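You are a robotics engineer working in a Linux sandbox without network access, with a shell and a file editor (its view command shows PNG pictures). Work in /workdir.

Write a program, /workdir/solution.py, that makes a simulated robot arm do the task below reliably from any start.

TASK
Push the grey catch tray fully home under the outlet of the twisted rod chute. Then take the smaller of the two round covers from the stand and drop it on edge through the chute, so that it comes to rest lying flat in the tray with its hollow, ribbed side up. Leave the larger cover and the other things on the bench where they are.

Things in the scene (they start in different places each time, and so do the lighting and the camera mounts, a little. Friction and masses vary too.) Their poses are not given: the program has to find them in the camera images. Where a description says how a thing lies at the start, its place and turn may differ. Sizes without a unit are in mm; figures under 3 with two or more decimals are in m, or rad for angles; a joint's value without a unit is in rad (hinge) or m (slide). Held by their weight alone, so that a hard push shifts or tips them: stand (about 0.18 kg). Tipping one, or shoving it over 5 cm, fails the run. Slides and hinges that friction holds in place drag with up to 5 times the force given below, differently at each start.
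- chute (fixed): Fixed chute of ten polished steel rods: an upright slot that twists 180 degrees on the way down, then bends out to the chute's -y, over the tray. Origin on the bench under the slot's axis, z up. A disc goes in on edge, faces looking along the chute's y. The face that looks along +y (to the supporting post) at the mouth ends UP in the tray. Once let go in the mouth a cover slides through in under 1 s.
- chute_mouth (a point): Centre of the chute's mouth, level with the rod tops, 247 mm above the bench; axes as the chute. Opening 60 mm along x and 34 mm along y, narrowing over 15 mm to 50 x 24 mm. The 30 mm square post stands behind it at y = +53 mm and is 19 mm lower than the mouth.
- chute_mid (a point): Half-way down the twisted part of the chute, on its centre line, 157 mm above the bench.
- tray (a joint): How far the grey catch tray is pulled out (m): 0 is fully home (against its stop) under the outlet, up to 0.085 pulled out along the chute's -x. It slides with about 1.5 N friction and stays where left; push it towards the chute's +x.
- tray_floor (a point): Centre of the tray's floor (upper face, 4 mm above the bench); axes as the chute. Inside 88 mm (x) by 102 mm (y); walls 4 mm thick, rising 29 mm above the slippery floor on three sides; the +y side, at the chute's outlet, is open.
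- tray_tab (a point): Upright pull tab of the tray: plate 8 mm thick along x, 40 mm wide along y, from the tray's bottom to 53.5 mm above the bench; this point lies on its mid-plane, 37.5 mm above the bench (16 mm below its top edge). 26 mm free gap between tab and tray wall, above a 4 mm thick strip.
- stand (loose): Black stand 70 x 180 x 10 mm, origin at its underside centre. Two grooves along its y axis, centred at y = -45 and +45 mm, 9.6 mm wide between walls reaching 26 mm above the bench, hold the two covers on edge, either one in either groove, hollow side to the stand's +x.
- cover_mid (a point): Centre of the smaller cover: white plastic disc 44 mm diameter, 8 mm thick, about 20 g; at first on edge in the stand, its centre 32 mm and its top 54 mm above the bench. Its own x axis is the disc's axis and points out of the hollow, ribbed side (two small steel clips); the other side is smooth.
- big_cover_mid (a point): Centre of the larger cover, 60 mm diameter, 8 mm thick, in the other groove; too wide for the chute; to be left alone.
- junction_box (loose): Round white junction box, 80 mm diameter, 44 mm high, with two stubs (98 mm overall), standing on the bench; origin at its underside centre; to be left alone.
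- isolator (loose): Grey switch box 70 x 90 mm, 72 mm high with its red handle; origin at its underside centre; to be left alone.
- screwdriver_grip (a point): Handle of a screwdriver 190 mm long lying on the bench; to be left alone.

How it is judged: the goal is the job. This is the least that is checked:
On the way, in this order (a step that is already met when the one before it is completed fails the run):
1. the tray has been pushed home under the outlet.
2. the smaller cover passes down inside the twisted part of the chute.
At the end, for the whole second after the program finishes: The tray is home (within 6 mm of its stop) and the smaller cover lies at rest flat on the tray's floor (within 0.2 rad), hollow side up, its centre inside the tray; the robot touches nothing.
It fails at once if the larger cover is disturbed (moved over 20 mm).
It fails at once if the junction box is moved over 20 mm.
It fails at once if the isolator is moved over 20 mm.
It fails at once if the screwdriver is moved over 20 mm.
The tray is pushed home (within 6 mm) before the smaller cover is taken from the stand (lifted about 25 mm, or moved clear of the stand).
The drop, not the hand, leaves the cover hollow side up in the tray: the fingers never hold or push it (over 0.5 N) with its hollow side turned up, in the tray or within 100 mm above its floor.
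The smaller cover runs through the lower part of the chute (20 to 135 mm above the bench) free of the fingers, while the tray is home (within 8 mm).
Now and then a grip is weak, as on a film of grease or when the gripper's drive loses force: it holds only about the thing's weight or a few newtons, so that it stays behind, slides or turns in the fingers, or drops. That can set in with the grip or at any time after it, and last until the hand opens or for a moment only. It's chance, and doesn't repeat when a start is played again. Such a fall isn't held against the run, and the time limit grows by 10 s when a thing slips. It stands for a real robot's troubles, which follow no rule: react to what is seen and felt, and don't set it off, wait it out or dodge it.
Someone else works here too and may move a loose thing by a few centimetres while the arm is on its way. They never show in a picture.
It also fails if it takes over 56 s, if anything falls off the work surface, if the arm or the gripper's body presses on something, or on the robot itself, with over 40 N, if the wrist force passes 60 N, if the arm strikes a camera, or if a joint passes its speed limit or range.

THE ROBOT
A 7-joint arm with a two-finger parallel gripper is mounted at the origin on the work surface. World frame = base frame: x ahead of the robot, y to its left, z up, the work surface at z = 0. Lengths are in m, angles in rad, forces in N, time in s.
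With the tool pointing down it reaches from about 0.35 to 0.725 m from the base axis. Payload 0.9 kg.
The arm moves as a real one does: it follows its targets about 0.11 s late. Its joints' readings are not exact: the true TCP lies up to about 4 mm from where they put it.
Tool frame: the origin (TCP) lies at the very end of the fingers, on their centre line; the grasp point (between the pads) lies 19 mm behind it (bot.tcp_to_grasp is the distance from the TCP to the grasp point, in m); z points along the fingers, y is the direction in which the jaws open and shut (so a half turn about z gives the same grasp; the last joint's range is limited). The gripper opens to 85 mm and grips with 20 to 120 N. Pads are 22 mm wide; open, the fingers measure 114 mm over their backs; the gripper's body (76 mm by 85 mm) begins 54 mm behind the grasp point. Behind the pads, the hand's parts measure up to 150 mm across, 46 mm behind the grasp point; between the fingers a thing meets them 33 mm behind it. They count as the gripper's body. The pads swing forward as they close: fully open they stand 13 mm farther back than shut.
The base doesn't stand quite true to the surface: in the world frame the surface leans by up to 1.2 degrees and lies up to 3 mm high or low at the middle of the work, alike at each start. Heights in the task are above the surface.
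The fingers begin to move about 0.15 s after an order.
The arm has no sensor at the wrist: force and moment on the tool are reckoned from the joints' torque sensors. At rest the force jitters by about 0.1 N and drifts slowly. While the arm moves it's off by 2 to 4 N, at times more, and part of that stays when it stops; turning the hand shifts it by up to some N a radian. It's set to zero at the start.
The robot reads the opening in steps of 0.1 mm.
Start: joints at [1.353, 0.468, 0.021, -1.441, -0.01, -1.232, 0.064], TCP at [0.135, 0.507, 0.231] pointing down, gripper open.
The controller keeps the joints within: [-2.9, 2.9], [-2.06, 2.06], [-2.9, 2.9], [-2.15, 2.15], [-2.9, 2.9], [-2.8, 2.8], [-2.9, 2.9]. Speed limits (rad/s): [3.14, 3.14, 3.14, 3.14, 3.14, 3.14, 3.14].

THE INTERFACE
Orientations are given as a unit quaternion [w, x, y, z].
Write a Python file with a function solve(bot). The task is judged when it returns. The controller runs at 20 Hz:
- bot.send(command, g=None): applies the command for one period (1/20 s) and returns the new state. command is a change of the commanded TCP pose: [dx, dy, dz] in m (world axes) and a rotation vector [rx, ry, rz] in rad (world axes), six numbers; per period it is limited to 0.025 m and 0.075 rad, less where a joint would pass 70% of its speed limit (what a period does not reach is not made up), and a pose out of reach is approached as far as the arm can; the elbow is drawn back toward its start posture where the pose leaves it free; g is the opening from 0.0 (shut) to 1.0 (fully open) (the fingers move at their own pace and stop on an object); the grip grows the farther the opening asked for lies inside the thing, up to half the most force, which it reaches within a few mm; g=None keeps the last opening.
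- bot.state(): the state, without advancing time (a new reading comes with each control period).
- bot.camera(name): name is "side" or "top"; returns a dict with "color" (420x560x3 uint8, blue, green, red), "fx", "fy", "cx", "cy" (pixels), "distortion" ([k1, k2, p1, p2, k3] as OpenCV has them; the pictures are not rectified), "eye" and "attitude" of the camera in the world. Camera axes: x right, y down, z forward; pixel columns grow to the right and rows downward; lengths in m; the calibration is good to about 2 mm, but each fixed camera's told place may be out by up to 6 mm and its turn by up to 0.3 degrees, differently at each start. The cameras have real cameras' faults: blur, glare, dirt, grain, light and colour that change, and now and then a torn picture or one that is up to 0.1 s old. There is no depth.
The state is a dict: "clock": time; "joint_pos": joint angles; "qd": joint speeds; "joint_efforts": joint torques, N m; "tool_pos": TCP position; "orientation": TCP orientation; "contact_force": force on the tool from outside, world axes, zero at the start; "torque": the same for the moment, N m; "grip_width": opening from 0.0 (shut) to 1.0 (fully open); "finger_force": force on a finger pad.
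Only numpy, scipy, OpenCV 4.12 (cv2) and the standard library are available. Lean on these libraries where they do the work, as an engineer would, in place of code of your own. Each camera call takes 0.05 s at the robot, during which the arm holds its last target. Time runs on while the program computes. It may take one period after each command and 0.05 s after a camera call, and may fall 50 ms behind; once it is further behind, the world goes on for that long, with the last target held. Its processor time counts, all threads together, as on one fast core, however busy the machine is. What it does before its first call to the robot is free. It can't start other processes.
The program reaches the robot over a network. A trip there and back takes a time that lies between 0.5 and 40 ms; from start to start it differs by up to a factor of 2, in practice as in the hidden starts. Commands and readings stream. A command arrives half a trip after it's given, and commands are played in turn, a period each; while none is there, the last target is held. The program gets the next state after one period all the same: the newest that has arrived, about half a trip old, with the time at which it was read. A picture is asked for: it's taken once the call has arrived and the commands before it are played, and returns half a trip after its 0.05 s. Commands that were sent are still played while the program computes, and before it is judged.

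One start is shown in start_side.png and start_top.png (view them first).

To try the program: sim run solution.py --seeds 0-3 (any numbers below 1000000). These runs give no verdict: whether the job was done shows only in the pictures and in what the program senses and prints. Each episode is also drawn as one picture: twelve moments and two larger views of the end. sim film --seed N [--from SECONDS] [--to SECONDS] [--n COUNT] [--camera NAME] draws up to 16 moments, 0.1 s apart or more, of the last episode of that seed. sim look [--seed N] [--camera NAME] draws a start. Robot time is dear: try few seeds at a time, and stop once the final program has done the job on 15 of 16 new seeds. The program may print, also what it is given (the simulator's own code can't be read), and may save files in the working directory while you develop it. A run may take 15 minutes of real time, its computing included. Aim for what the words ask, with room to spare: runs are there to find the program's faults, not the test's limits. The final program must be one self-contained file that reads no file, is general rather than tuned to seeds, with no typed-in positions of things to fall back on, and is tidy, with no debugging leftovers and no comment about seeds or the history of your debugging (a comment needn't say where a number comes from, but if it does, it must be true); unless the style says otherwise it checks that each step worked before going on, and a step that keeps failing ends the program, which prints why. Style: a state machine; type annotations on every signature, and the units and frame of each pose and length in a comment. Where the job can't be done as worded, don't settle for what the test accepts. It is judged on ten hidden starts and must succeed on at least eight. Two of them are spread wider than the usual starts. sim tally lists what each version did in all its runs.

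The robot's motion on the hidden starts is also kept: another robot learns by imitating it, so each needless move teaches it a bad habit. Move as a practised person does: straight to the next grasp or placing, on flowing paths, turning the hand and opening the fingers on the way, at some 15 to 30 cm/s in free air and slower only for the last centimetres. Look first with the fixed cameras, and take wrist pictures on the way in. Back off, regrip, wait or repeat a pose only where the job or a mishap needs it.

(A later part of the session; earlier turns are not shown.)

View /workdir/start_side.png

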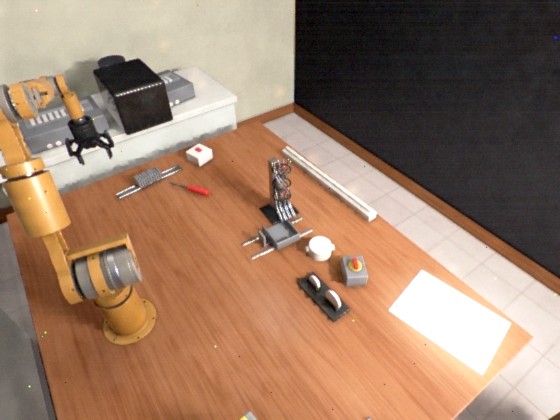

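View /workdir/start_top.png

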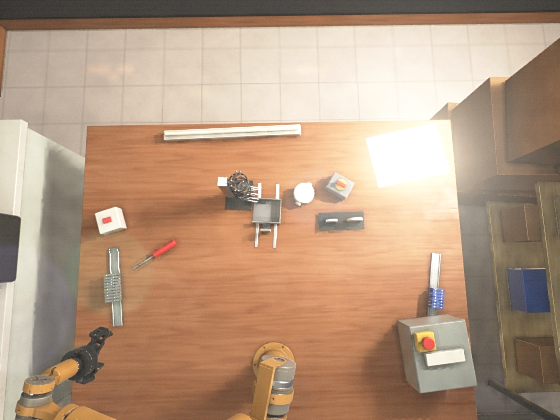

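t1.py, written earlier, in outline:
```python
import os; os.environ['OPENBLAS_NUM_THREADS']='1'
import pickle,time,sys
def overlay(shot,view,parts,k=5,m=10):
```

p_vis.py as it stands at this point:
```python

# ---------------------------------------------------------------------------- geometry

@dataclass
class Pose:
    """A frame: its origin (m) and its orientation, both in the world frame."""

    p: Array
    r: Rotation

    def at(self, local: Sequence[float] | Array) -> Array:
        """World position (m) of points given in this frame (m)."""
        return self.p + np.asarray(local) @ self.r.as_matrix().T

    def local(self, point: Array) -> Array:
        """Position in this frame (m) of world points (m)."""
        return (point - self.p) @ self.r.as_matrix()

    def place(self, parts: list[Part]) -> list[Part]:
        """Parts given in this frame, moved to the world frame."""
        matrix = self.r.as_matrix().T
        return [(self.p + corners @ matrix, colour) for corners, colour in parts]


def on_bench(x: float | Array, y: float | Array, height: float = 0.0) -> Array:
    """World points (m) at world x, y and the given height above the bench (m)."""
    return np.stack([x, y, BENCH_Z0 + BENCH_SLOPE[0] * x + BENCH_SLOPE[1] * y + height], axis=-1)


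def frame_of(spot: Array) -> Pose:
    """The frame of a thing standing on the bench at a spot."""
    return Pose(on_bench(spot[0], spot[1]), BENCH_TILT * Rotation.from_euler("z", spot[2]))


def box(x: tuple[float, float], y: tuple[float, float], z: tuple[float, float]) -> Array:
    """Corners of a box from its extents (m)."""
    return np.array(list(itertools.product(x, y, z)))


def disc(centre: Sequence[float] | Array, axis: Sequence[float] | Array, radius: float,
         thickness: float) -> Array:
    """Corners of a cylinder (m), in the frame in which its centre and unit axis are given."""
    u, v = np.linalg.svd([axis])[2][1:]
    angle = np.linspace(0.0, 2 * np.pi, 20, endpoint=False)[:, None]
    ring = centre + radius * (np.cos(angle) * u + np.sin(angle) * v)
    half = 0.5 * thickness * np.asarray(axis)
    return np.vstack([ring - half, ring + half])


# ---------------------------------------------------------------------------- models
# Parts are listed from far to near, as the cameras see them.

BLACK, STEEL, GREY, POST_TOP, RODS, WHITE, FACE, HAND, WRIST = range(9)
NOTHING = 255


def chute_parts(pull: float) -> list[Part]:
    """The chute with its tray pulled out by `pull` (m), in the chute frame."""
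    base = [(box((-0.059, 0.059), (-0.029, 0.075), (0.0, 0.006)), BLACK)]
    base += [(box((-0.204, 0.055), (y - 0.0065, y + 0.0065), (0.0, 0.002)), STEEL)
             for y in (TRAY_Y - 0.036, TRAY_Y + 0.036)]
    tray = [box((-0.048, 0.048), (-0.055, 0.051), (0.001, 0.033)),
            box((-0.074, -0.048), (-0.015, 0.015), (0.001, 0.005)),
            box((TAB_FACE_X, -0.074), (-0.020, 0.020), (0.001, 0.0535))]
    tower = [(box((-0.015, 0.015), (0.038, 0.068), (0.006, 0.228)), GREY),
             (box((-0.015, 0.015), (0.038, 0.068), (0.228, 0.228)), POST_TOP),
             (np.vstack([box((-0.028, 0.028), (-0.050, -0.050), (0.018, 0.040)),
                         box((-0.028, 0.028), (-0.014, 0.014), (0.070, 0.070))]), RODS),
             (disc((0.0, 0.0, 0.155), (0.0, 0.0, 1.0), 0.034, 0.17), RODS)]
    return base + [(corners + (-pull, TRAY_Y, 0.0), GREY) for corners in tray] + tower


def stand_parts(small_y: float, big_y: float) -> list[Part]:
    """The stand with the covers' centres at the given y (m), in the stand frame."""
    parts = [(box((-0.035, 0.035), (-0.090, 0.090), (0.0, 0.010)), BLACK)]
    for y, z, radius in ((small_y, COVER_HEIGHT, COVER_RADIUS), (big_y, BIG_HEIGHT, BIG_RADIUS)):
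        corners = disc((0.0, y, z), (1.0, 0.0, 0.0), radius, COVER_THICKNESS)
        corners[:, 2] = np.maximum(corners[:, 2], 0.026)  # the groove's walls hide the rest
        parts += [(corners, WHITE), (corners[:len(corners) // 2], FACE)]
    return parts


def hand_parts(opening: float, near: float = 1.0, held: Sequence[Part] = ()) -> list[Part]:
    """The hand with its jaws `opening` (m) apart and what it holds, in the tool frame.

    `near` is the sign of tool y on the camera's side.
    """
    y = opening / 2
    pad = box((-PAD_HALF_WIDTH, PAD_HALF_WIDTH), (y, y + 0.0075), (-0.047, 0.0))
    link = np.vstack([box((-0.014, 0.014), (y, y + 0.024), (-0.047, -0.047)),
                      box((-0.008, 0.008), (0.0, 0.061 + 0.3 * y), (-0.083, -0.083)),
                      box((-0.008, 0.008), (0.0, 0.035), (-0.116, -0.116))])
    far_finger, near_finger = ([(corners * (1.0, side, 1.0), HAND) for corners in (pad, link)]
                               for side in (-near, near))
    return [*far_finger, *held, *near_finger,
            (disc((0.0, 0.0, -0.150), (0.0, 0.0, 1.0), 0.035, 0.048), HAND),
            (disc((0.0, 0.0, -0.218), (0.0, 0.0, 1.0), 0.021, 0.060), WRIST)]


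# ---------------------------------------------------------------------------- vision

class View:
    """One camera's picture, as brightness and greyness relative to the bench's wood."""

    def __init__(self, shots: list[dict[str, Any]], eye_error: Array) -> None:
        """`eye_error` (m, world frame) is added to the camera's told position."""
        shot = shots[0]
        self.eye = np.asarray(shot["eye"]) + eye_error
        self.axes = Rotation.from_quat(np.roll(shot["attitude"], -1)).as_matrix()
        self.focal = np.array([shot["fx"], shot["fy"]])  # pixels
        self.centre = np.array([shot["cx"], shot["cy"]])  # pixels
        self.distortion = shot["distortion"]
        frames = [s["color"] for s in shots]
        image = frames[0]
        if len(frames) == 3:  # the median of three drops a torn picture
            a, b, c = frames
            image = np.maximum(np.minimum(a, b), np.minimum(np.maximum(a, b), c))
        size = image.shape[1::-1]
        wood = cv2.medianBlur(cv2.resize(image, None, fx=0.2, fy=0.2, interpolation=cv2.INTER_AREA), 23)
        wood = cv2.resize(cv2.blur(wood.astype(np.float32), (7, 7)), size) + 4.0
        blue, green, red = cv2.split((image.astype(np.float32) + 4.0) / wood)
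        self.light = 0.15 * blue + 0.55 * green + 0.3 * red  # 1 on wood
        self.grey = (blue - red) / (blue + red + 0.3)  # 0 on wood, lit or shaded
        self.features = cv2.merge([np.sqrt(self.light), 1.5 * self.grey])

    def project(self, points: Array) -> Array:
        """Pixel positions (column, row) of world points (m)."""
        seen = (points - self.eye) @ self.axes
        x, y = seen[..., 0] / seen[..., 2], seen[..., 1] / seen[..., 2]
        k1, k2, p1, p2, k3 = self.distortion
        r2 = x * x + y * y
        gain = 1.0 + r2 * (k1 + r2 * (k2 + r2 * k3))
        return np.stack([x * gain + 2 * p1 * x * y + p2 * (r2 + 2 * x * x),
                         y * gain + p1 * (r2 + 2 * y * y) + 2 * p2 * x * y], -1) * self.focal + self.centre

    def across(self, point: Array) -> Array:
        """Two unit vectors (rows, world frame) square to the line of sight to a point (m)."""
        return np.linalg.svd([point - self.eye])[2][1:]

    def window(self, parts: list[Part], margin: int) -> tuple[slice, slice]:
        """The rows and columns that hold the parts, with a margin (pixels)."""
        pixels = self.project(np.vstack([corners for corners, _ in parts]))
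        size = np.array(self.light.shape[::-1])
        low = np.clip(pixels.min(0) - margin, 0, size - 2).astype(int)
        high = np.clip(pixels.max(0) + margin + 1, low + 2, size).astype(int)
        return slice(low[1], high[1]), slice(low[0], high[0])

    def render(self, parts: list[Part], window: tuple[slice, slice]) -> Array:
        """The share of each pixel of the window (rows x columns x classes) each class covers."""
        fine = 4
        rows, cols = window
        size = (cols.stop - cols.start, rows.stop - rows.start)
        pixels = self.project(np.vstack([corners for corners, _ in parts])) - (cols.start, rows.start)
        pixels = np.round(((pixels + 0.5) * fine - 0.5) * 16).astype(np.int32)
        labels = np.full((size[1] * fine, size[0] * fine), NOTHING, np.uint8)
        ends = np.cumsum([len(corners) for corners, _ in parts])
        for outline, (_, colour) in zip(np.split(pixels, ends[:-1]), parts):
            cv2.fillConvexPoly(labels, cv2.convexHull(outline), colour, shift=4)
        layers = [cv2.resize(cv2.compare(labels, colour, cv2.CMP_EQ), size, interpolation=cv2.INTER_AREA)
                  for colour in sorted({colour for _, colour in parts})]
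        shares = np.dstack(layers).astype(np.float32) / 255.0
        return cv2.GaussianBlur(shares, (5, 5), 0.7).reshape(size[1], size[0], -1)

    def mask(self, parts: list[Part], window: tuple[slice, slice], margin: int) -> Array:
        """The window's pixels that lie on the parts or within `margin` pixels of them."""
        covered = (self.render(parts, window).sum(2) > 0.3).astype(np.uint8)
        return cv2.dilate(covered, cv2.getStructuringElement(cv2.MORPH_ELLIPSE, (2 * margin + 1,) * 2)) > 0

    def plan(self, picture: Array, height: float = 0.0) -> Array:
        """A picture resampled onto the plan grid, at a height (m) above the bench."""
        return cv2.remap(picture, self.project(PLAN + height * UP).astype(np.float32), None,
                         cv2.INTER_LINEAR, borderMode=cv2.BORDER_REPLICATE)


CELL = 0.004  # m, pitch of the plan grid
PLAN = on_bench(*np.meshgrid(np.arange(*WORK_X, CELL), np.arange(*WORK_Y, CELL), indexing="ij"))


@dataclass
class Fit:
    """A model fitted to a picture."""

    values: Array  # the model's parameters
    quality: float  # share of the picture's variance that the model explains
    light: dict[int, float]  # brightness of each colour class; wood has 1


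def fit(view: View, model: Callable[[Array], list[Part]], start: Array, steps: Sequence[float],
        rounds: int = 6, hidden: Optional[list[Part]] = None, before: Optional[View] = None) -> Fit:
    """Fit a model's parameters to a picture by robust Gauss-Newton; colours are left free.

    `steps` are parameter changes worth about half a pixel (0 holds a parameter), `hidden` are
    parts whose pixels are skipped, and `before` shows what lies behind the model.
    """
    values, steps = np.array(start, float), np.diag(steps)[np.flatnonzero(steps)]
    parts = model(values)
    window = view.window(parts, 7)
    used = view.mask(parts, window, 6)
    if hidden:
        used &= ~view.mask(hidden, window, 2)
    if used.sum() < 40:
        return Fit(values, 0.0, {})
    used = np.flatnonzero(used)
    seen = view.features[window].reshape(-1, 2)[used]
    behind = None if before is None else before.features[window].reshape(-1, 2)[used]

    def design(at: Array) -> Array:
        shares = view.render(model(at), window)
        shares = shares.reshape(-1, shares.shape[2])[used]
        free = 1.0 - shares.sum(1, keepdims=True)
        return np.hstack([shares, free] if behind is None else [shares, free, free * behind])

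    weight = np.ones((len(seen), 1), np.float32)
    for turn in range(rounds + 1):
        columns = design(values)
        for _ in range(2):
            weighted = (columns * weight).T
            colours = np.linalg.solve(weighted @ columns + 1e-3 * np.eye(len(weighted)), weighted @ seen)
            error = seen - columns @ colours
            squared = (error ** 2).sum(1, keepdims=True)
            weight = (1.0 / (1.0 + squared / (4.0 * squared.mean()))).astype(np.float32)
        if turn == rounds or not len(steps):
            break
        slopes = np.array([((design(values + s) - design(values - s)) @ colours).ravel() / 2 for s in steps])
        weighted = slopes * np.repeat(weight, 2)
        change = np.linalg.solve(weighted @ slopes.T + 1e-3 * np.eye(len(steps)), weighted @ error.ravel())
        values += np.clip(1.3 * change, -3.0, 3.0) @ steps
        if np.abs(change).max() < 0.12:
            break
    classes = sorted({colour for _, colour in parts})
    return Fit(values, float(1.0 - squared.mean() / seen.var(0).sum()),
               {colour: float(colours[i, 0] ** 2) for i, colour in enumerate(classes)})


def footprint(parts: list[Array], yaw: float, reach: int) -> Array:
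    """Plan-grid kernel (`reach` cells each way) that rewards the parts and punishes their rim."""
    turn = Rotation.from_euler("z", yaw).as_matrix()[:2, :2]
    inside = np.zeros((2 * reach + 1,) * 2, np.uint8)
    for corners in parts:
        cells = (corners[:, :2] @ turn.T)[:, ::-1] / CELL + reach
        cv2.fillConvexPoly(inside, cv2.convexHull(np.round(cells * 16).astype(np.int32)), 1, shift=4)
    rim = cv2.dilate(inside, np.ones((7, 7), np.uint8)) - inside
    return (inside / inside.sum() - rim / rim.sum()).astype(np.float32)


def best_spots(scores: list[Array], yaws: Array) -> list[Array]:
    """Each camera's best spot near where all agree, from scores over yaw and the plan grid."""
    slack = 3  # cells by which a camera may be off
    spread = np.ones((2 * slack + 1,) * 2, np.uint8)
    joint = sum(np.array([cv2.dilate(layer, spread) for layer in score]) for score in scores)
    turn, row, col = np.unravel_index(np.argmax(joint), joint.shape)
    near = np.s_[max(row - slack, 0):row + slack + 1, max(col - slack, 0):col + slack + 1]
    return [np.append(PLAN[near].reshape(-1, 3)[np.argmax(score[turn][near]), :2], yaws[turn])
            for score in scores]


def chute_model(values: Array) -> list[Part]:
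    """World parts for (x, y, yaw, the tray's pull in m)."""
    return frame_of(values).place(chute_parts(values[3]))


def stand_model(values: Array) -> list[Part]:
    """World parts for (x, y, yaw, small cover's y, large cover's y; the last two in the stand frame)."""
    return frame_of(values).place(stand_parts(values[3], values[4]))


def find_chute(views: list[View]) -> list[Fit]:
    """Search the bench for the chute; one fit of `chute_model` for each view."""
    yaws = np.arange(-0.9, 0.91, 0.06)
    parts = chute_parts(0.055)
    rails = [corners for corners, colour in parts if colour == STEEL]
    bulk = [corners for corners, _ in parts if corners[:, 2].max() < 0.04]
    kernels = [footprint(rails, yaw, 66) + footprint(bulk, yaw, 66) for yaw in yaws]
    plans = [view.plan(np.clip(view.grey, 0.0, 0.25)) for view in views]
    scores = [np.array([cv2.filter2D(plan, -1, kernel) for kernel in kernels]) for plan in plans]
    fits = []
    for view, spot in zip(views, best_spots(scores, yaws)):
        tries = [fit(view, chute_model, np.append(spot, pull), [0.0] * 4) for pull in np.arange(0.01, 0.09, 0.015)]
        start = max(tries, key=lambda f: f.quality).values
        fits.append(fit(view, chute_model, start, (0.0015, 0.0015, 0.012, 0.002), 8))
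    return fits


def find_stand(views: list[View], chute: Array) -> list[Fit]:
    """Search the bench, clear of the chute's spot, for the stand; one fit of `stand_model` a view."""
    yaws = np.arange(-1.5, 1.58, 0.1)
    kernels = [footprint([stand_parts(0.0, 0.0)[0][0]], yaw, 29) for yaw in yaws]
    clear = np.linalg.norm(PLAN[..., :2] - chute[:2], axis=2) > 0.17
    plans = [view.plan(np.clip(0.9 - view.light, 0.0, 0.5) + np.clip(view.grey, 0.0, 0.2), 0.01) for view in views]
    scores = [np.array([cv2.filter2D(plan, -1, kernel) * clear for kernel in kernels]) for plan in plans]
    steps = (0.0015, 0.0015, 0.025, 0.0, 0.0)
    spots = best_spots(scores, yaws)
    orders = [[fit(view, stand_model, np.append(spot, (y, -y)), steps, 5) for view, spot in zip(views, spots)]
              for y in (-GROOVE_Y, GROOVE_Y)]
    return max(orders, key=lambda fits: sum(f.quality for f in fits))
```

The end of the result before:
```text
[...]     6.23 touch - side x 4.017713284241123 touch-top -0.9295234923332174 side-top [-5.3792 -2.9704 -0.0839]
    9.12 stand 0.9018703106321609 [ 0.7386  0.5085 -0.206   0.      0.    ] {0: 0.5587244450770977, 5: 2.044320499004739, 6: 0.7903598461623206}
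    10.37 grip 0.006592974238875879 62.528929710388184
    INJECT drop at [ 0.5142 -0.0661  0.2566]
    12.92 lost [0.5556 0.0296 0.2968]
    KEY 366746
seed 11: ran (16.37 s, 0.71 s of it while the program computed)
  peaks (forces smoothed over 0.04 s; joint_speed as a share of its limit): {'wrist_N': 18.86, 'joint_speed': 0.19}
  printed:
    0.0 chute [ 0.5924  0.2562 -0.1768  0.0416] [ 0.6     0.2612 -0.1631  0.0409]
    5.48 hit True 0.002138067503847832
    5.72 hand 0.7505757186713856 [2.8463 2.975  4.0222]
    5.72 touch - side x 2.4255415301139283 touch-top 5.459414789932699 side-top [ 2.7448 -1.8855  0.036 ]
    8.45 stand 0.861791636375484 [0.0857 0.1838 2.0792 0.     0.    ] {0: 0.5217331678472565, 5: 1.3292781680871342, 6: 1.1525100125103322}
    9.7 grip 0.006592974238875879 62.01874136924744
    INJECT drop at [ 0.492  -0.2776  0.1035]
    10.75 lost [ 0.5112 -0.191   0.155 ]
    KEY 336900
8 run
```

```bash
cd /workdir; cat > v6.py <<'E'
from t1 import *
L=[]
for k in sys.argv[1:]:
    log,pics=pickle.load(open(f'data/run_{k}.pkl','rb'))
    L.append(cv2.resize(pics[-2][1]['color'][100:340,110:450],None,fx=2,fy=2,interpolation=cv2.INTER_CUBIC))
sheet(L,3)
E
python3 v6.py 331117 340221 367344 327186 362136 340403 366746 336900
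```

View /workdir/z.png

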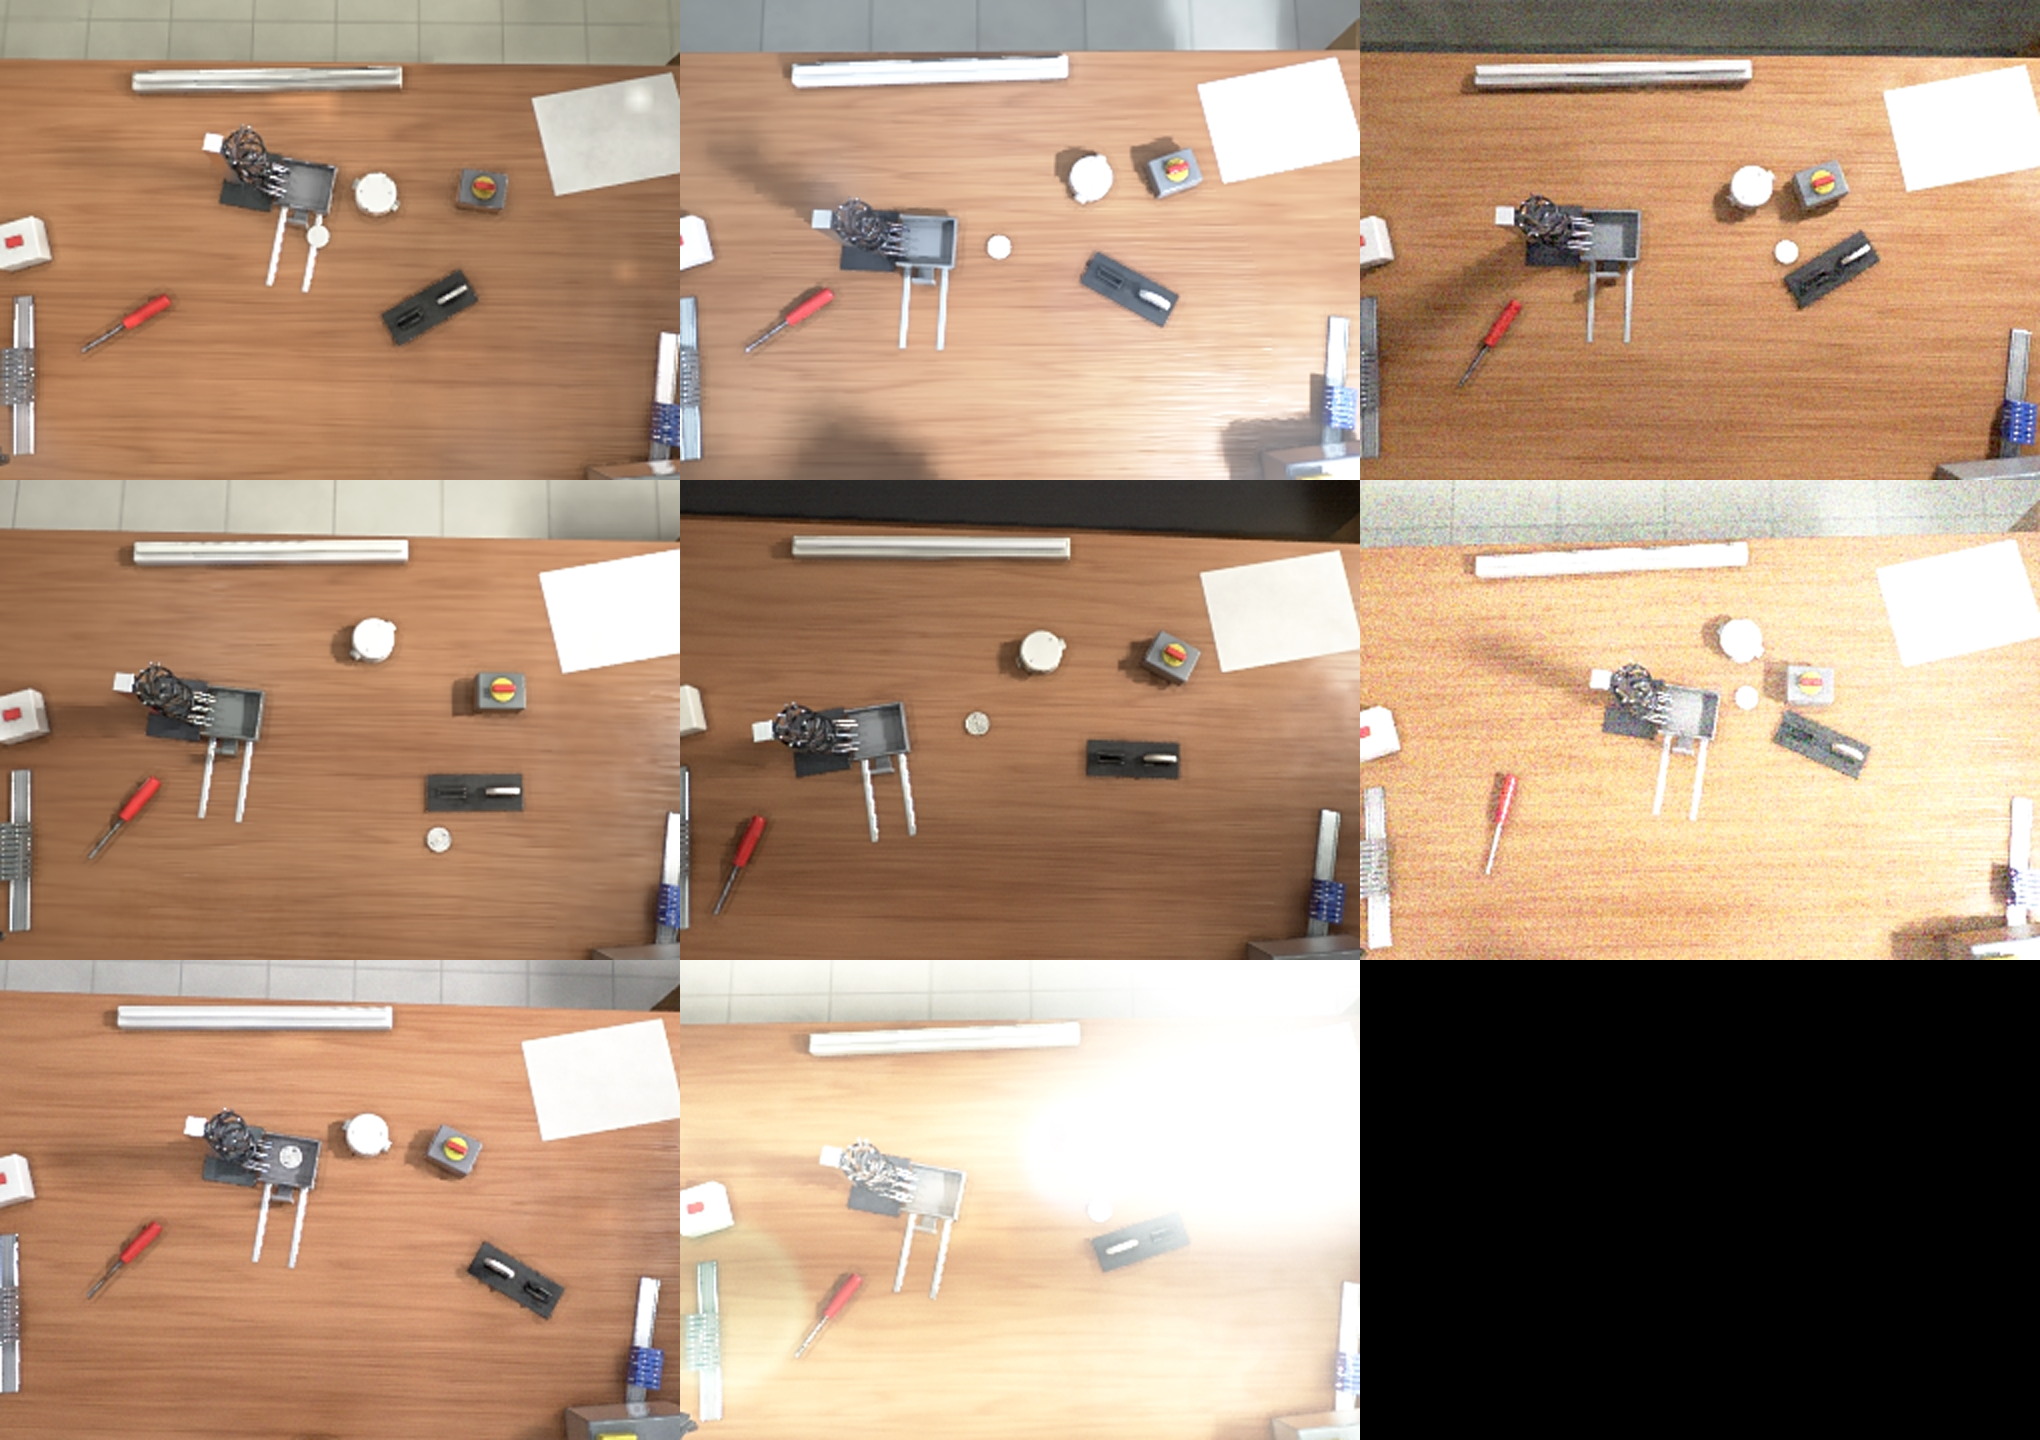

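```bash
cd /workdir; python3 - <<'E'
s=open('p_vis.py').read()
s=s.replace("""        self.features = cv2.merge""","""        self.white = blue  # white plastic stands out most in blue
        self.image = image
        self.features = cv2.merge""")
s+='''

def lying_model(values: Array) -> list[Part]:
    """World parts of the smaller cover lying flat, for (x, y, height of its centre above the bench)."""
    return [(disc(on_bench(*values), UP, COVER_RADIUS, COVER_THICKNESS), WHITE)]


def find_lying_cover(views: list[View], befores: list[View], where: Array) -> tuple[Array, float]:
    """The newest white disc of the cover's size in a mask of the plan grid: x, y (m) and its contrast."""
    kernel = footprint([disc((0.0, 0.0, 0.0), (0.0, 0.0, 1.0), COVER_RADIUS - CELL / 2, 0.0)], 0.0, 10)
    score = np.zeros(where.shape, np.float32)
    for view, before in zip(views, befores):
        now, then = (cv2.filter2D(v.plan(np.log(np.clip(v.white, 1.0, None)), 0.006), -1, kernel)
                     for v in (view, before))
        score += np.minimum(now, now - then) / len(views)
    cell = np.unravel_index(np.argmax(score * where), score.shape)
    return PLAN[cell][:2], float(score[cell])
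'''
open('p_vis.py','w').write(s)
E
cat > t4.py <<'E'
from t1 import *
L=[]
for k in '347978 330118 341456 354469 331117 340221 367344 327186 362136 340403 366746 336900'.split():
    log,pics=pickle.load(open(f'data/run_{k}.pkl','rb'))
    g=lambda n:[p[1] for p in pics if p[0]==n]
    B=[View(g(n)[:3],np.zeros(3)) for n in('top','side')];V=[View(g(n)[-4:-1],np.zeros(3)) for n in('top','side')]
    xy,sc=find_lying_cover(V,B,np.ones(PLAN.shape[:2],bool))
    _,s2=find_lying_cover(V,B,np.linalg.norm(PLAN[...,:2]-xy,axis=2)>.04)
    out=[]
    for v,b in zip(V,B):
        f=fit(v,lying_model,np.r_[xy,.004],(.0015,.0015,0),10)
        c=on_bench(f.values[0],f.values[1],.008); 
        gx,gy=np.meshgrid(*[np.arange(-.035,.035,.00025)]*2); P=c+np.stack([-gy,-gx,0*gx],-1)
        L.append(cv2.remap(v.image,v.project(P).astype('f4'),None,cv2.INTER_CUBIC))
        m=v.render([(disc(c,UP,.016,0),0)],w:=v.window(lying_model(f.values),3))[...,0]>.5
        px=v.image[w][m].astype('f4'); out.append((f.values[:2].round(3),round(f.quality,2),px.mean(0).round(),px.std(0).round(1)))
    print(k,round(sc,2),round(s2,2),_.round(2),*out)
sheet(L,6)
E
python3 t4.py
```

View /workdir/z.png

```text
347978 0.23 0.22 [0.52 0.05] (array([ 0.65 , -0.022]), 0.12, array([168., 174., 173.], dtype=float32), array([26. , 26.9, 26.2], dtype=float32)) (array([ 0.638, -0.019]), 0.22, array([177., 180., 187.], dtype=float32), array([31.5, 35.1, 35.3], dtype=float32))
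330118 0.22 0.19 [0.71 0.36] (array([0.648, 0.148]), 0.4, array([229., 231., 220.], dtype=float32), array([24.8, 25.2, 26.5], dtype=float32)) (array([0.655, 0.134]), 0.27, array([128., 134., 130.], dtype=float32), array([16.8, 20.3, 20.1], dtype=float32))
341456 0.41 0.21 [0.52 0.11] (array([0.628, 0.125]), 0.65, array([196., 207., 207.], dtype=float32), array([15.4, 16.1, 15.4], dtype=float32)) (array([0.631, 0.138]), 0.44, array([212., 207., 216.], dtype=float32), array([21.1, 23.9, 19.5], dtype=float32))
354469 0.3 0.16 [0.67 0.45] (array([0.678, 0.063]), 0.19, array([190., 199., 199.], dtype=float32), array([22.3, 21.6, 20.9], dtype=float32)) (array([0.677, 0.074]), 0.34, array([160., 183., 201.], dtype=float32), array([24.6, 29.9, 29.2], dtype=float32))
331117 0.7 0.25 [0.57 0.11] (array([0.574, 0.038]), 0.54, array([243., 248., 248.], dtype=float32), array([2.2, 1.9, 1.6], dtype=float32)) (array([0.573, 0.04 ]), 0.63, array([202., 233., 251.], dtype=float32), array([7.5, 5.4, 3.2], dtype=float32))
340221 0.45 0.13 [0.47 0.19] (array([0.54 , 0.015]), 0.92, array([255., 255., 255.], dtype=float32), array([0., 0., 0.], dtype=float32)) (array([0.542, 0.019]), 0.92, array([255., 255., 255.], dtype=float32), array([0., 0., 0.], dtype=float32))
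367344 0.72 0.21 [0.46 0.11] (array([ 0.545, -0.198]), 0.91, array([254., 254., 254.], dtype=float32), array([0.9, 0.8, 0.7], dtype=float32)) (array([ 0.552, -0.189]), 0.78, array([138., 142., 151.], dtype=float32), array([2.7, 2.2, 1.9], dtype=float32))
327186 0.58 0.22 [0.48 0.17] (array([ 0.338, -0.194]), 0.92, array([222., 229., 231.], dtype=float32), array([13.7, 13.6, 13.4], dtype=float32)) (array([ 0.337, -0.187]), 0.96, array([253., 253., 253.], dtype=float32), array([6.4, 6. , 7.5], dtype=float32))
362136 0.49 0.23 [0.41 0.24] (array([0.551, 0.045]), 0.9, array([172., 187., 190.], dtype=float32), array([14.7, 15.3, 14.9], dtype=float32)) (array([0.548, 0.039]), 0.96, array([249., 253., 255.], dtype=float32), array([7.9, 4.9, 1.2], dtype=float32))
340403 0.36 0.11 [ 0.59 -0.  ] (array([ 0.617, -0.114]), 0.83, array([255., 255., 255.], dtype=float32), array([0., 0., 0.], dtype=float32)) (array([ 0.605, -0.109]), 0.95, array([255., 255., 255.], dtype=float32), array([0., 0., 0.], dtype=float32))
366746 0.33 0.21 [0.52 0.04] (array([0.619, 0.069]), 0.62, array([231., 230., 230.], dtype=float32), array([19.5, 20.1, 19.9], dtype=float32)) (array([0.62 , 0.085]), 0.57, array([192., 194., 198.], dtype=float32), array([16. , 15.5, 15.4], dtype=float32))
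336900 0.28 0.09 [0.5  0.13] (array([ 0.54 , -0.152]), 0.28, array([255., 255., 255.], dtype=float32), array([0.3, 0.4, 0.1], dtype=float32)) (array([ 0.548, -0.156]), 0.84, array([255., 255., 255.], dtype=float32), array([0., 0., 0.], dtype=float32))
```

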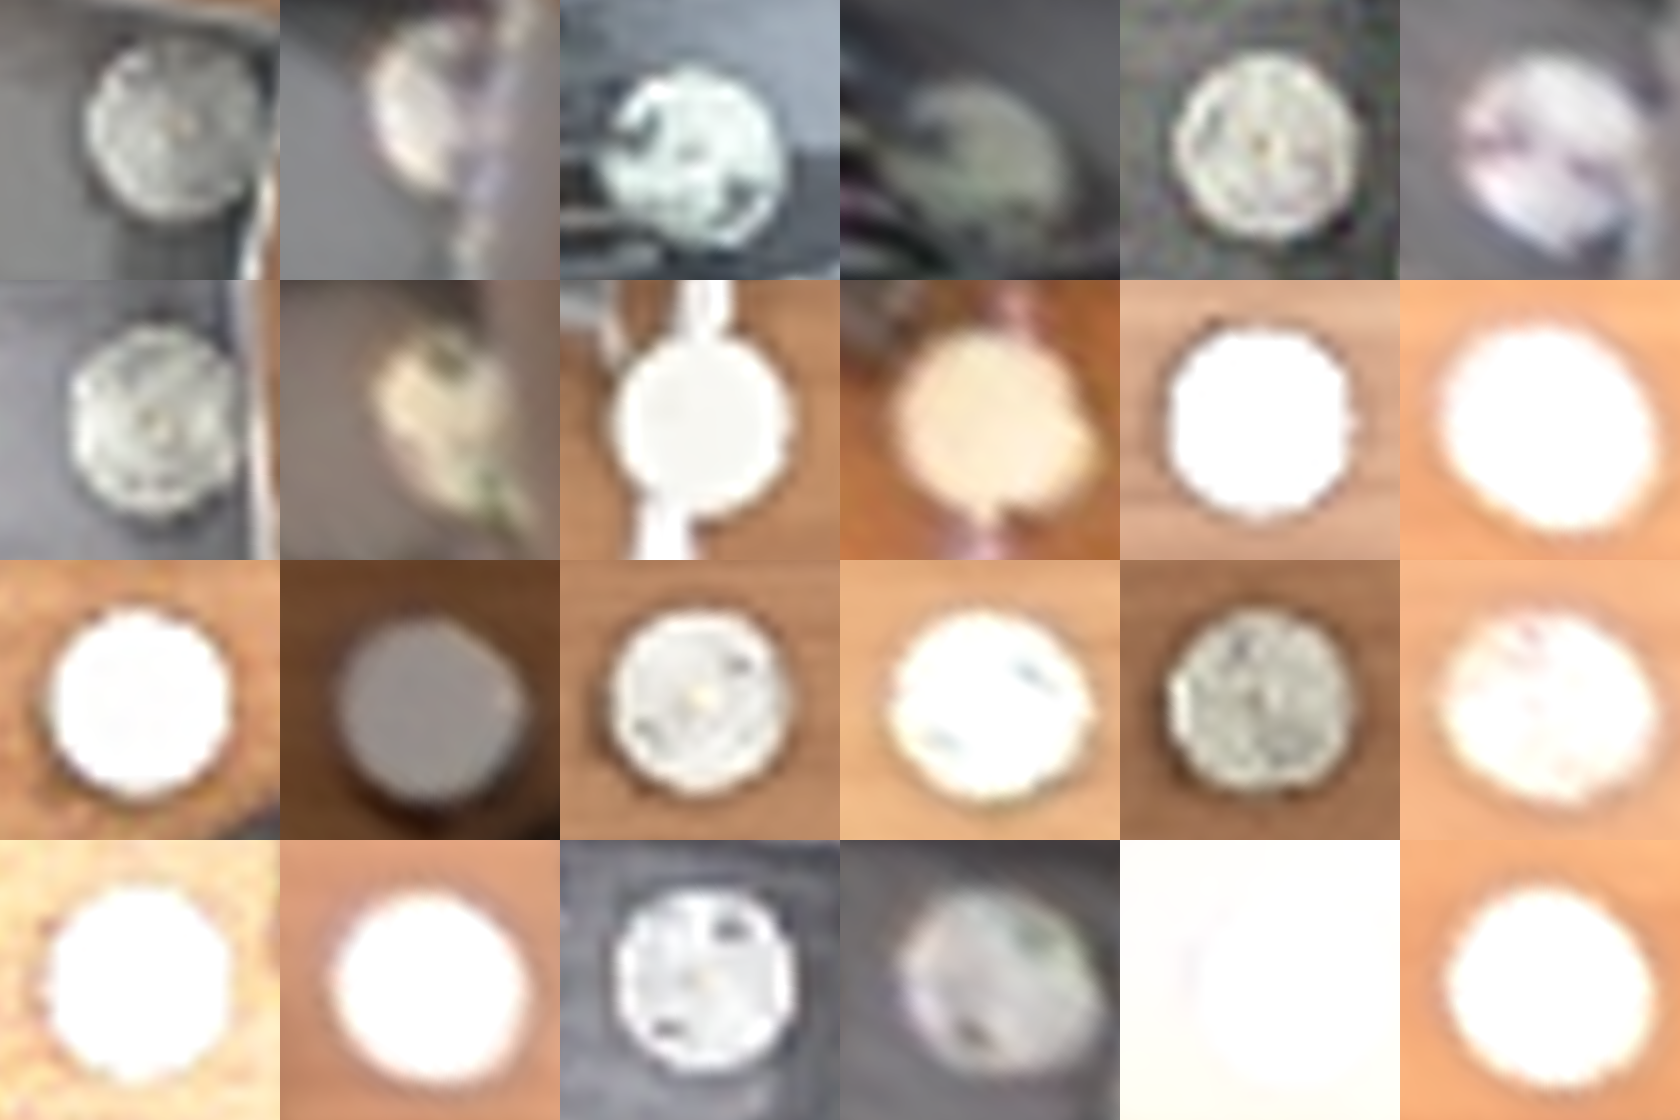

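```bash
cd /workdir; cat > t5.py <<'E'
from t1 import *
K='347978 330118 341456 354469 331117 340221 367344 327186 362136 340403 366746 336900'.split()
G=dict(tip=0.,fz=.047,lx=.014,ly=.024,kx=.008,ky=.061,kz=.083,kz2=.116,b0=.126,b1=.174,br=.035,a0=.188,ar=.021,fx=.011)
def hp(opening,near=1.,held=()):
    g=G;y=opening/2
    pad=box((-g['fx'],g['fx']),(y,y+.0075),(-g['fz'],-g['tip']))
    link=np.vstack([box((-g['lx'],g['lx']),(y,y+g['ly']),(-g['fz'],)*2),box((-g['kx'],g['kx']),(0,g['ky']+.3*y),(-g['kz'],)*2),box((-g['kx'],g['kx']),(0,.035),(-g['kz2'],)*2)])
    a,b=([(c*(1,s,1),HAND) for c in(pad,link)] for s in(-near,near))
    return [*a,*held,*b,(disc((0,0,-(g['b0']+g['b1'])/2),(0,0,1.),g['br'],g['b1']-g['b0']),HAND),(disc((0,0,-g['a0']-.03),(0,0,1.),g['ar'],.06),WRIST)]
I=[]
def add(kind,c,s,B):
    v=View([c],np.zeros(3));T=Pose(s['tool_pos'],Rotation.from_quat(np.roll(s['orientation'],-1)))
    r=T.p-v.eye;r/=np.linalg.norm(r);u=np.cross(r,UP);u/=np.linalg.norm(u);A=np.array([u,np.cross(u,r)]);near=np.sign(T.local(v.eye)[1])
    m=lambda x:Pose(T.p+x[:2]@A,T.r).place(hp(.008,near,[(disc((x[2],0,x[3]),(0,1.,0),.022,.008),WHITE)]) if kind=='mouth' else hp(0))
    I.append(dict(kind=kind,v=v,m=m,B=B,x=np.zeros(4),c=c,st=[.0015]*4 if kind=='mouth' else [.0015,.0015,0,0]))
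import glob
for k in K:
    log,pics=pickle.load(open(f'data/run_{k}.pkl','rb'));B=View([p[1] for p in pics[3:6]],np.zeros(3))
    add('tray',pics[6][1],pics[6][2],B)
    if k in K[:4]: add('mouth',pics[8][1],pics[8][2],B);add('mouth',pics[9][1],pics[9][2],B)
for f in sorted(glob.glob('data/touch_*')):
    log,pics=pickle.load(open(f,'rb')); B=View(pics[0][2][:1],np.zeros(3))
    for p in pics[1:]: add('free',p[2][0],p[0],B)
def refit():
    for i in I: i['x']=fit(i['v'],i['m'],i['x'],i['st'],10,before=i['B']).values
    for kind in('tray','mouth','free'): X=np.array([i['x'] for i in I if i['kind']==kind])*1000; print(kind,X.mean(0).round(1),X[:,:2].round(1).tolist())
refit()
for rep in range(2):
  mv=np.mean([i['x'][1] for i in I if i['kind']=='tray'])
  for i in I:
    i['x'][1]-=mv
    if i['kind']=='mouth': i['x'][3]+=mv*0
  def score(): return np.mean([fit(i['v'],i['m'],i['x'],(0,)*4,before=i['B']).quality for i in I])
  for it in range(2):
    best=score()
    for k in G:
        for d in(.002,-.002) if it<1 else (.001,-.001):
            while True:
                G[k]+=d;s=score()
                if s>best+1e-4:best=s
                else: G[k]-=d;break
    print(round(best,3),{k:round(G[k]*1000,1) for k in G})
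  refit()
sheet([overlay(i['c'],i['v'],i['m'](i['x']),6) for i in I[:14]],7)
E
python3 t5.py
```

View /workdir/z.png

```text
tray [-0.4  3.6  0.   0. ] [[-0.0, 0.9], [1.8, -1.2], [3.0, 8.5], [2.8, 1.7], [-3.6, 2.7], [-1.0, 5.0], [2.3, 7.1], [-4.4, 4.6], [2.4, -3.0], [-5.7, 3.4], [-3.4, 8.2], [1.5, 5.7]]
mouth [-0.4  3.8  1.3  2. ] [[-2.0, 2.7], [-2.0, 1.6], [0.8, -0.3], [0.9, -0.7], [-0.2, 12.3], [-0.7, 11.4], [-0.1, 1.3], [-0.2, 2.4]]
free [-1.4  5.1  0.   0. ] [[-6.0, 5.7], [-3.0, 5.7], [-3.5, 3.7], [-4.8, 4.5], [-5.4, 4.5], [2.5, 10.2], [4.3, 8.6], [3.0, 7.9], [-1.3, 10.5], [0.5, 8.9], [-2.0, 4.2], [-0.6, 1.6], [-0.9, 0.5], [-1.5, 0.5], [-1.8, 0.2]]
0.741 {'tip': 12.0, 'fz': 53.0, 'lx': 14.0, 'ly': 26.0, 'kx': 6.0, 'ky': 59.0, 'kz': 85.0, 'kz2': 120.0, 'b0': 128.0, 'b1': 176.0, 'br': 35.0, 'a0': 192.0, 'ar': 21.0, 'fx': 7.0}
0.741 {'tip': 12.0, 'fz': 52.0, 'lx': 14.0, 'ly': 28.0, 'kx': 7.0, 'ky': 59.0, 'kz': 85.0, 'kz2': 120.0, 'b0': 128.0, 'b1': 176.0, 'br': 35.0, 'a0': 192.0, 'ar': 21.0, 'fx': 7.0}
tray [-0.5  0.4  0.   0. ] [[-0.3, -1.9], [1.8, -4.7], [2.8, 5.3], [2.6, -1.4], [-3.8, -1.1], [-0.8, 1.8], [2.0, 4.2], [-4.4, 1.2], [2.3, -6.5], [-5.7, 0.3], [-3.6, 5.2], [1.4, 2.5]]
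mouth [-0.5  0.2  0.9 -0.9] [[-2.1, -1.1], [-2.2, -2.3], [0.6, -3.7], [0.7, -3.9], [-0.3, 8.8], [-0.7, 7.8], [-0.1, -2.7], [-0.1, -1.5]]
free [-1.5  2.2  0.   0. ] [[-6.2, 2.1], [-3.1, 2.3], [-3.5, 1.1], [-5.0, 2.5], [-5.5, 1.0], [2.4, 6.7], [4.3, 5.2], [2.9, 5.7], [-1.4, 8.4], [0.2, 5.6], [-2.1, 0.5], [-0.7, -1.9], [-0.9, -1.8], [-1.6, -1.6], [-1.9, -3.4]]
0.742 {'tip': 10.0, 'fz': 52.0, 'lx': 14.0, 'ly': 28.0, 'kx': 7.0, 'ky': 59.0, 'kz': 85.0, 'kz2': 120.0, 'b0': 128.0, 'b1': 176.0, 'br': 35.0, 'a0': 192.0, 'ar': 21.0, 'fx': 7.0}
0.743 {'tip': 9.0, 'fz': 52.0, 'lx': 14.0, 'ly': 28.0, 'kx': 7.0, 'ky': 59.0, 'kz': 86.0, 'kz2': 120.0, 'b0': 128.0, 'b1': 176.0, 'br': 35.0, 'a0': 192.0, 'ar': 21.0, 'fx': 7.0}
tray [-0.5  0.5  0.   0. ] [[-0.3, -1.7], [1.8, -4.7], [2.9, 5.6], [2.6, -1.5], [-3.7, -0.8], [-0.9, 1.9], [1.9, 4.0], [-4.3, 1.3], [2.3, -6.5], [-5.6, 0.4], [-3.6, 5.3], [1.4, 2.6]]
mouth [-0.5  0.   1.  -1.3] [[-2.1, -1.4], [-2.2, -2.4], [0.7, -3.9], [0.7, -4.0], [-0.3, 8.6], [-0.7, 7.6], [-0.1, -2.9], [-0.1, -1.7]]
free [-1.5  2.2  0.   0. ] [[-6.2, 2.2], [-3.0, 2.3], [-3.6, 1.1], [-5.0, 2.4], [-5.4, 1.0], [2.4, 6.9], [4.3, 5.3], [2.9, 5.7], [-1.3, 8.4], [0.2, 5.5], [-2.3, 0.6], [-0.6, -1.8], [-0.9, -1.8], [-1.6, -1.7], [-2.0, -3.6]]
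```

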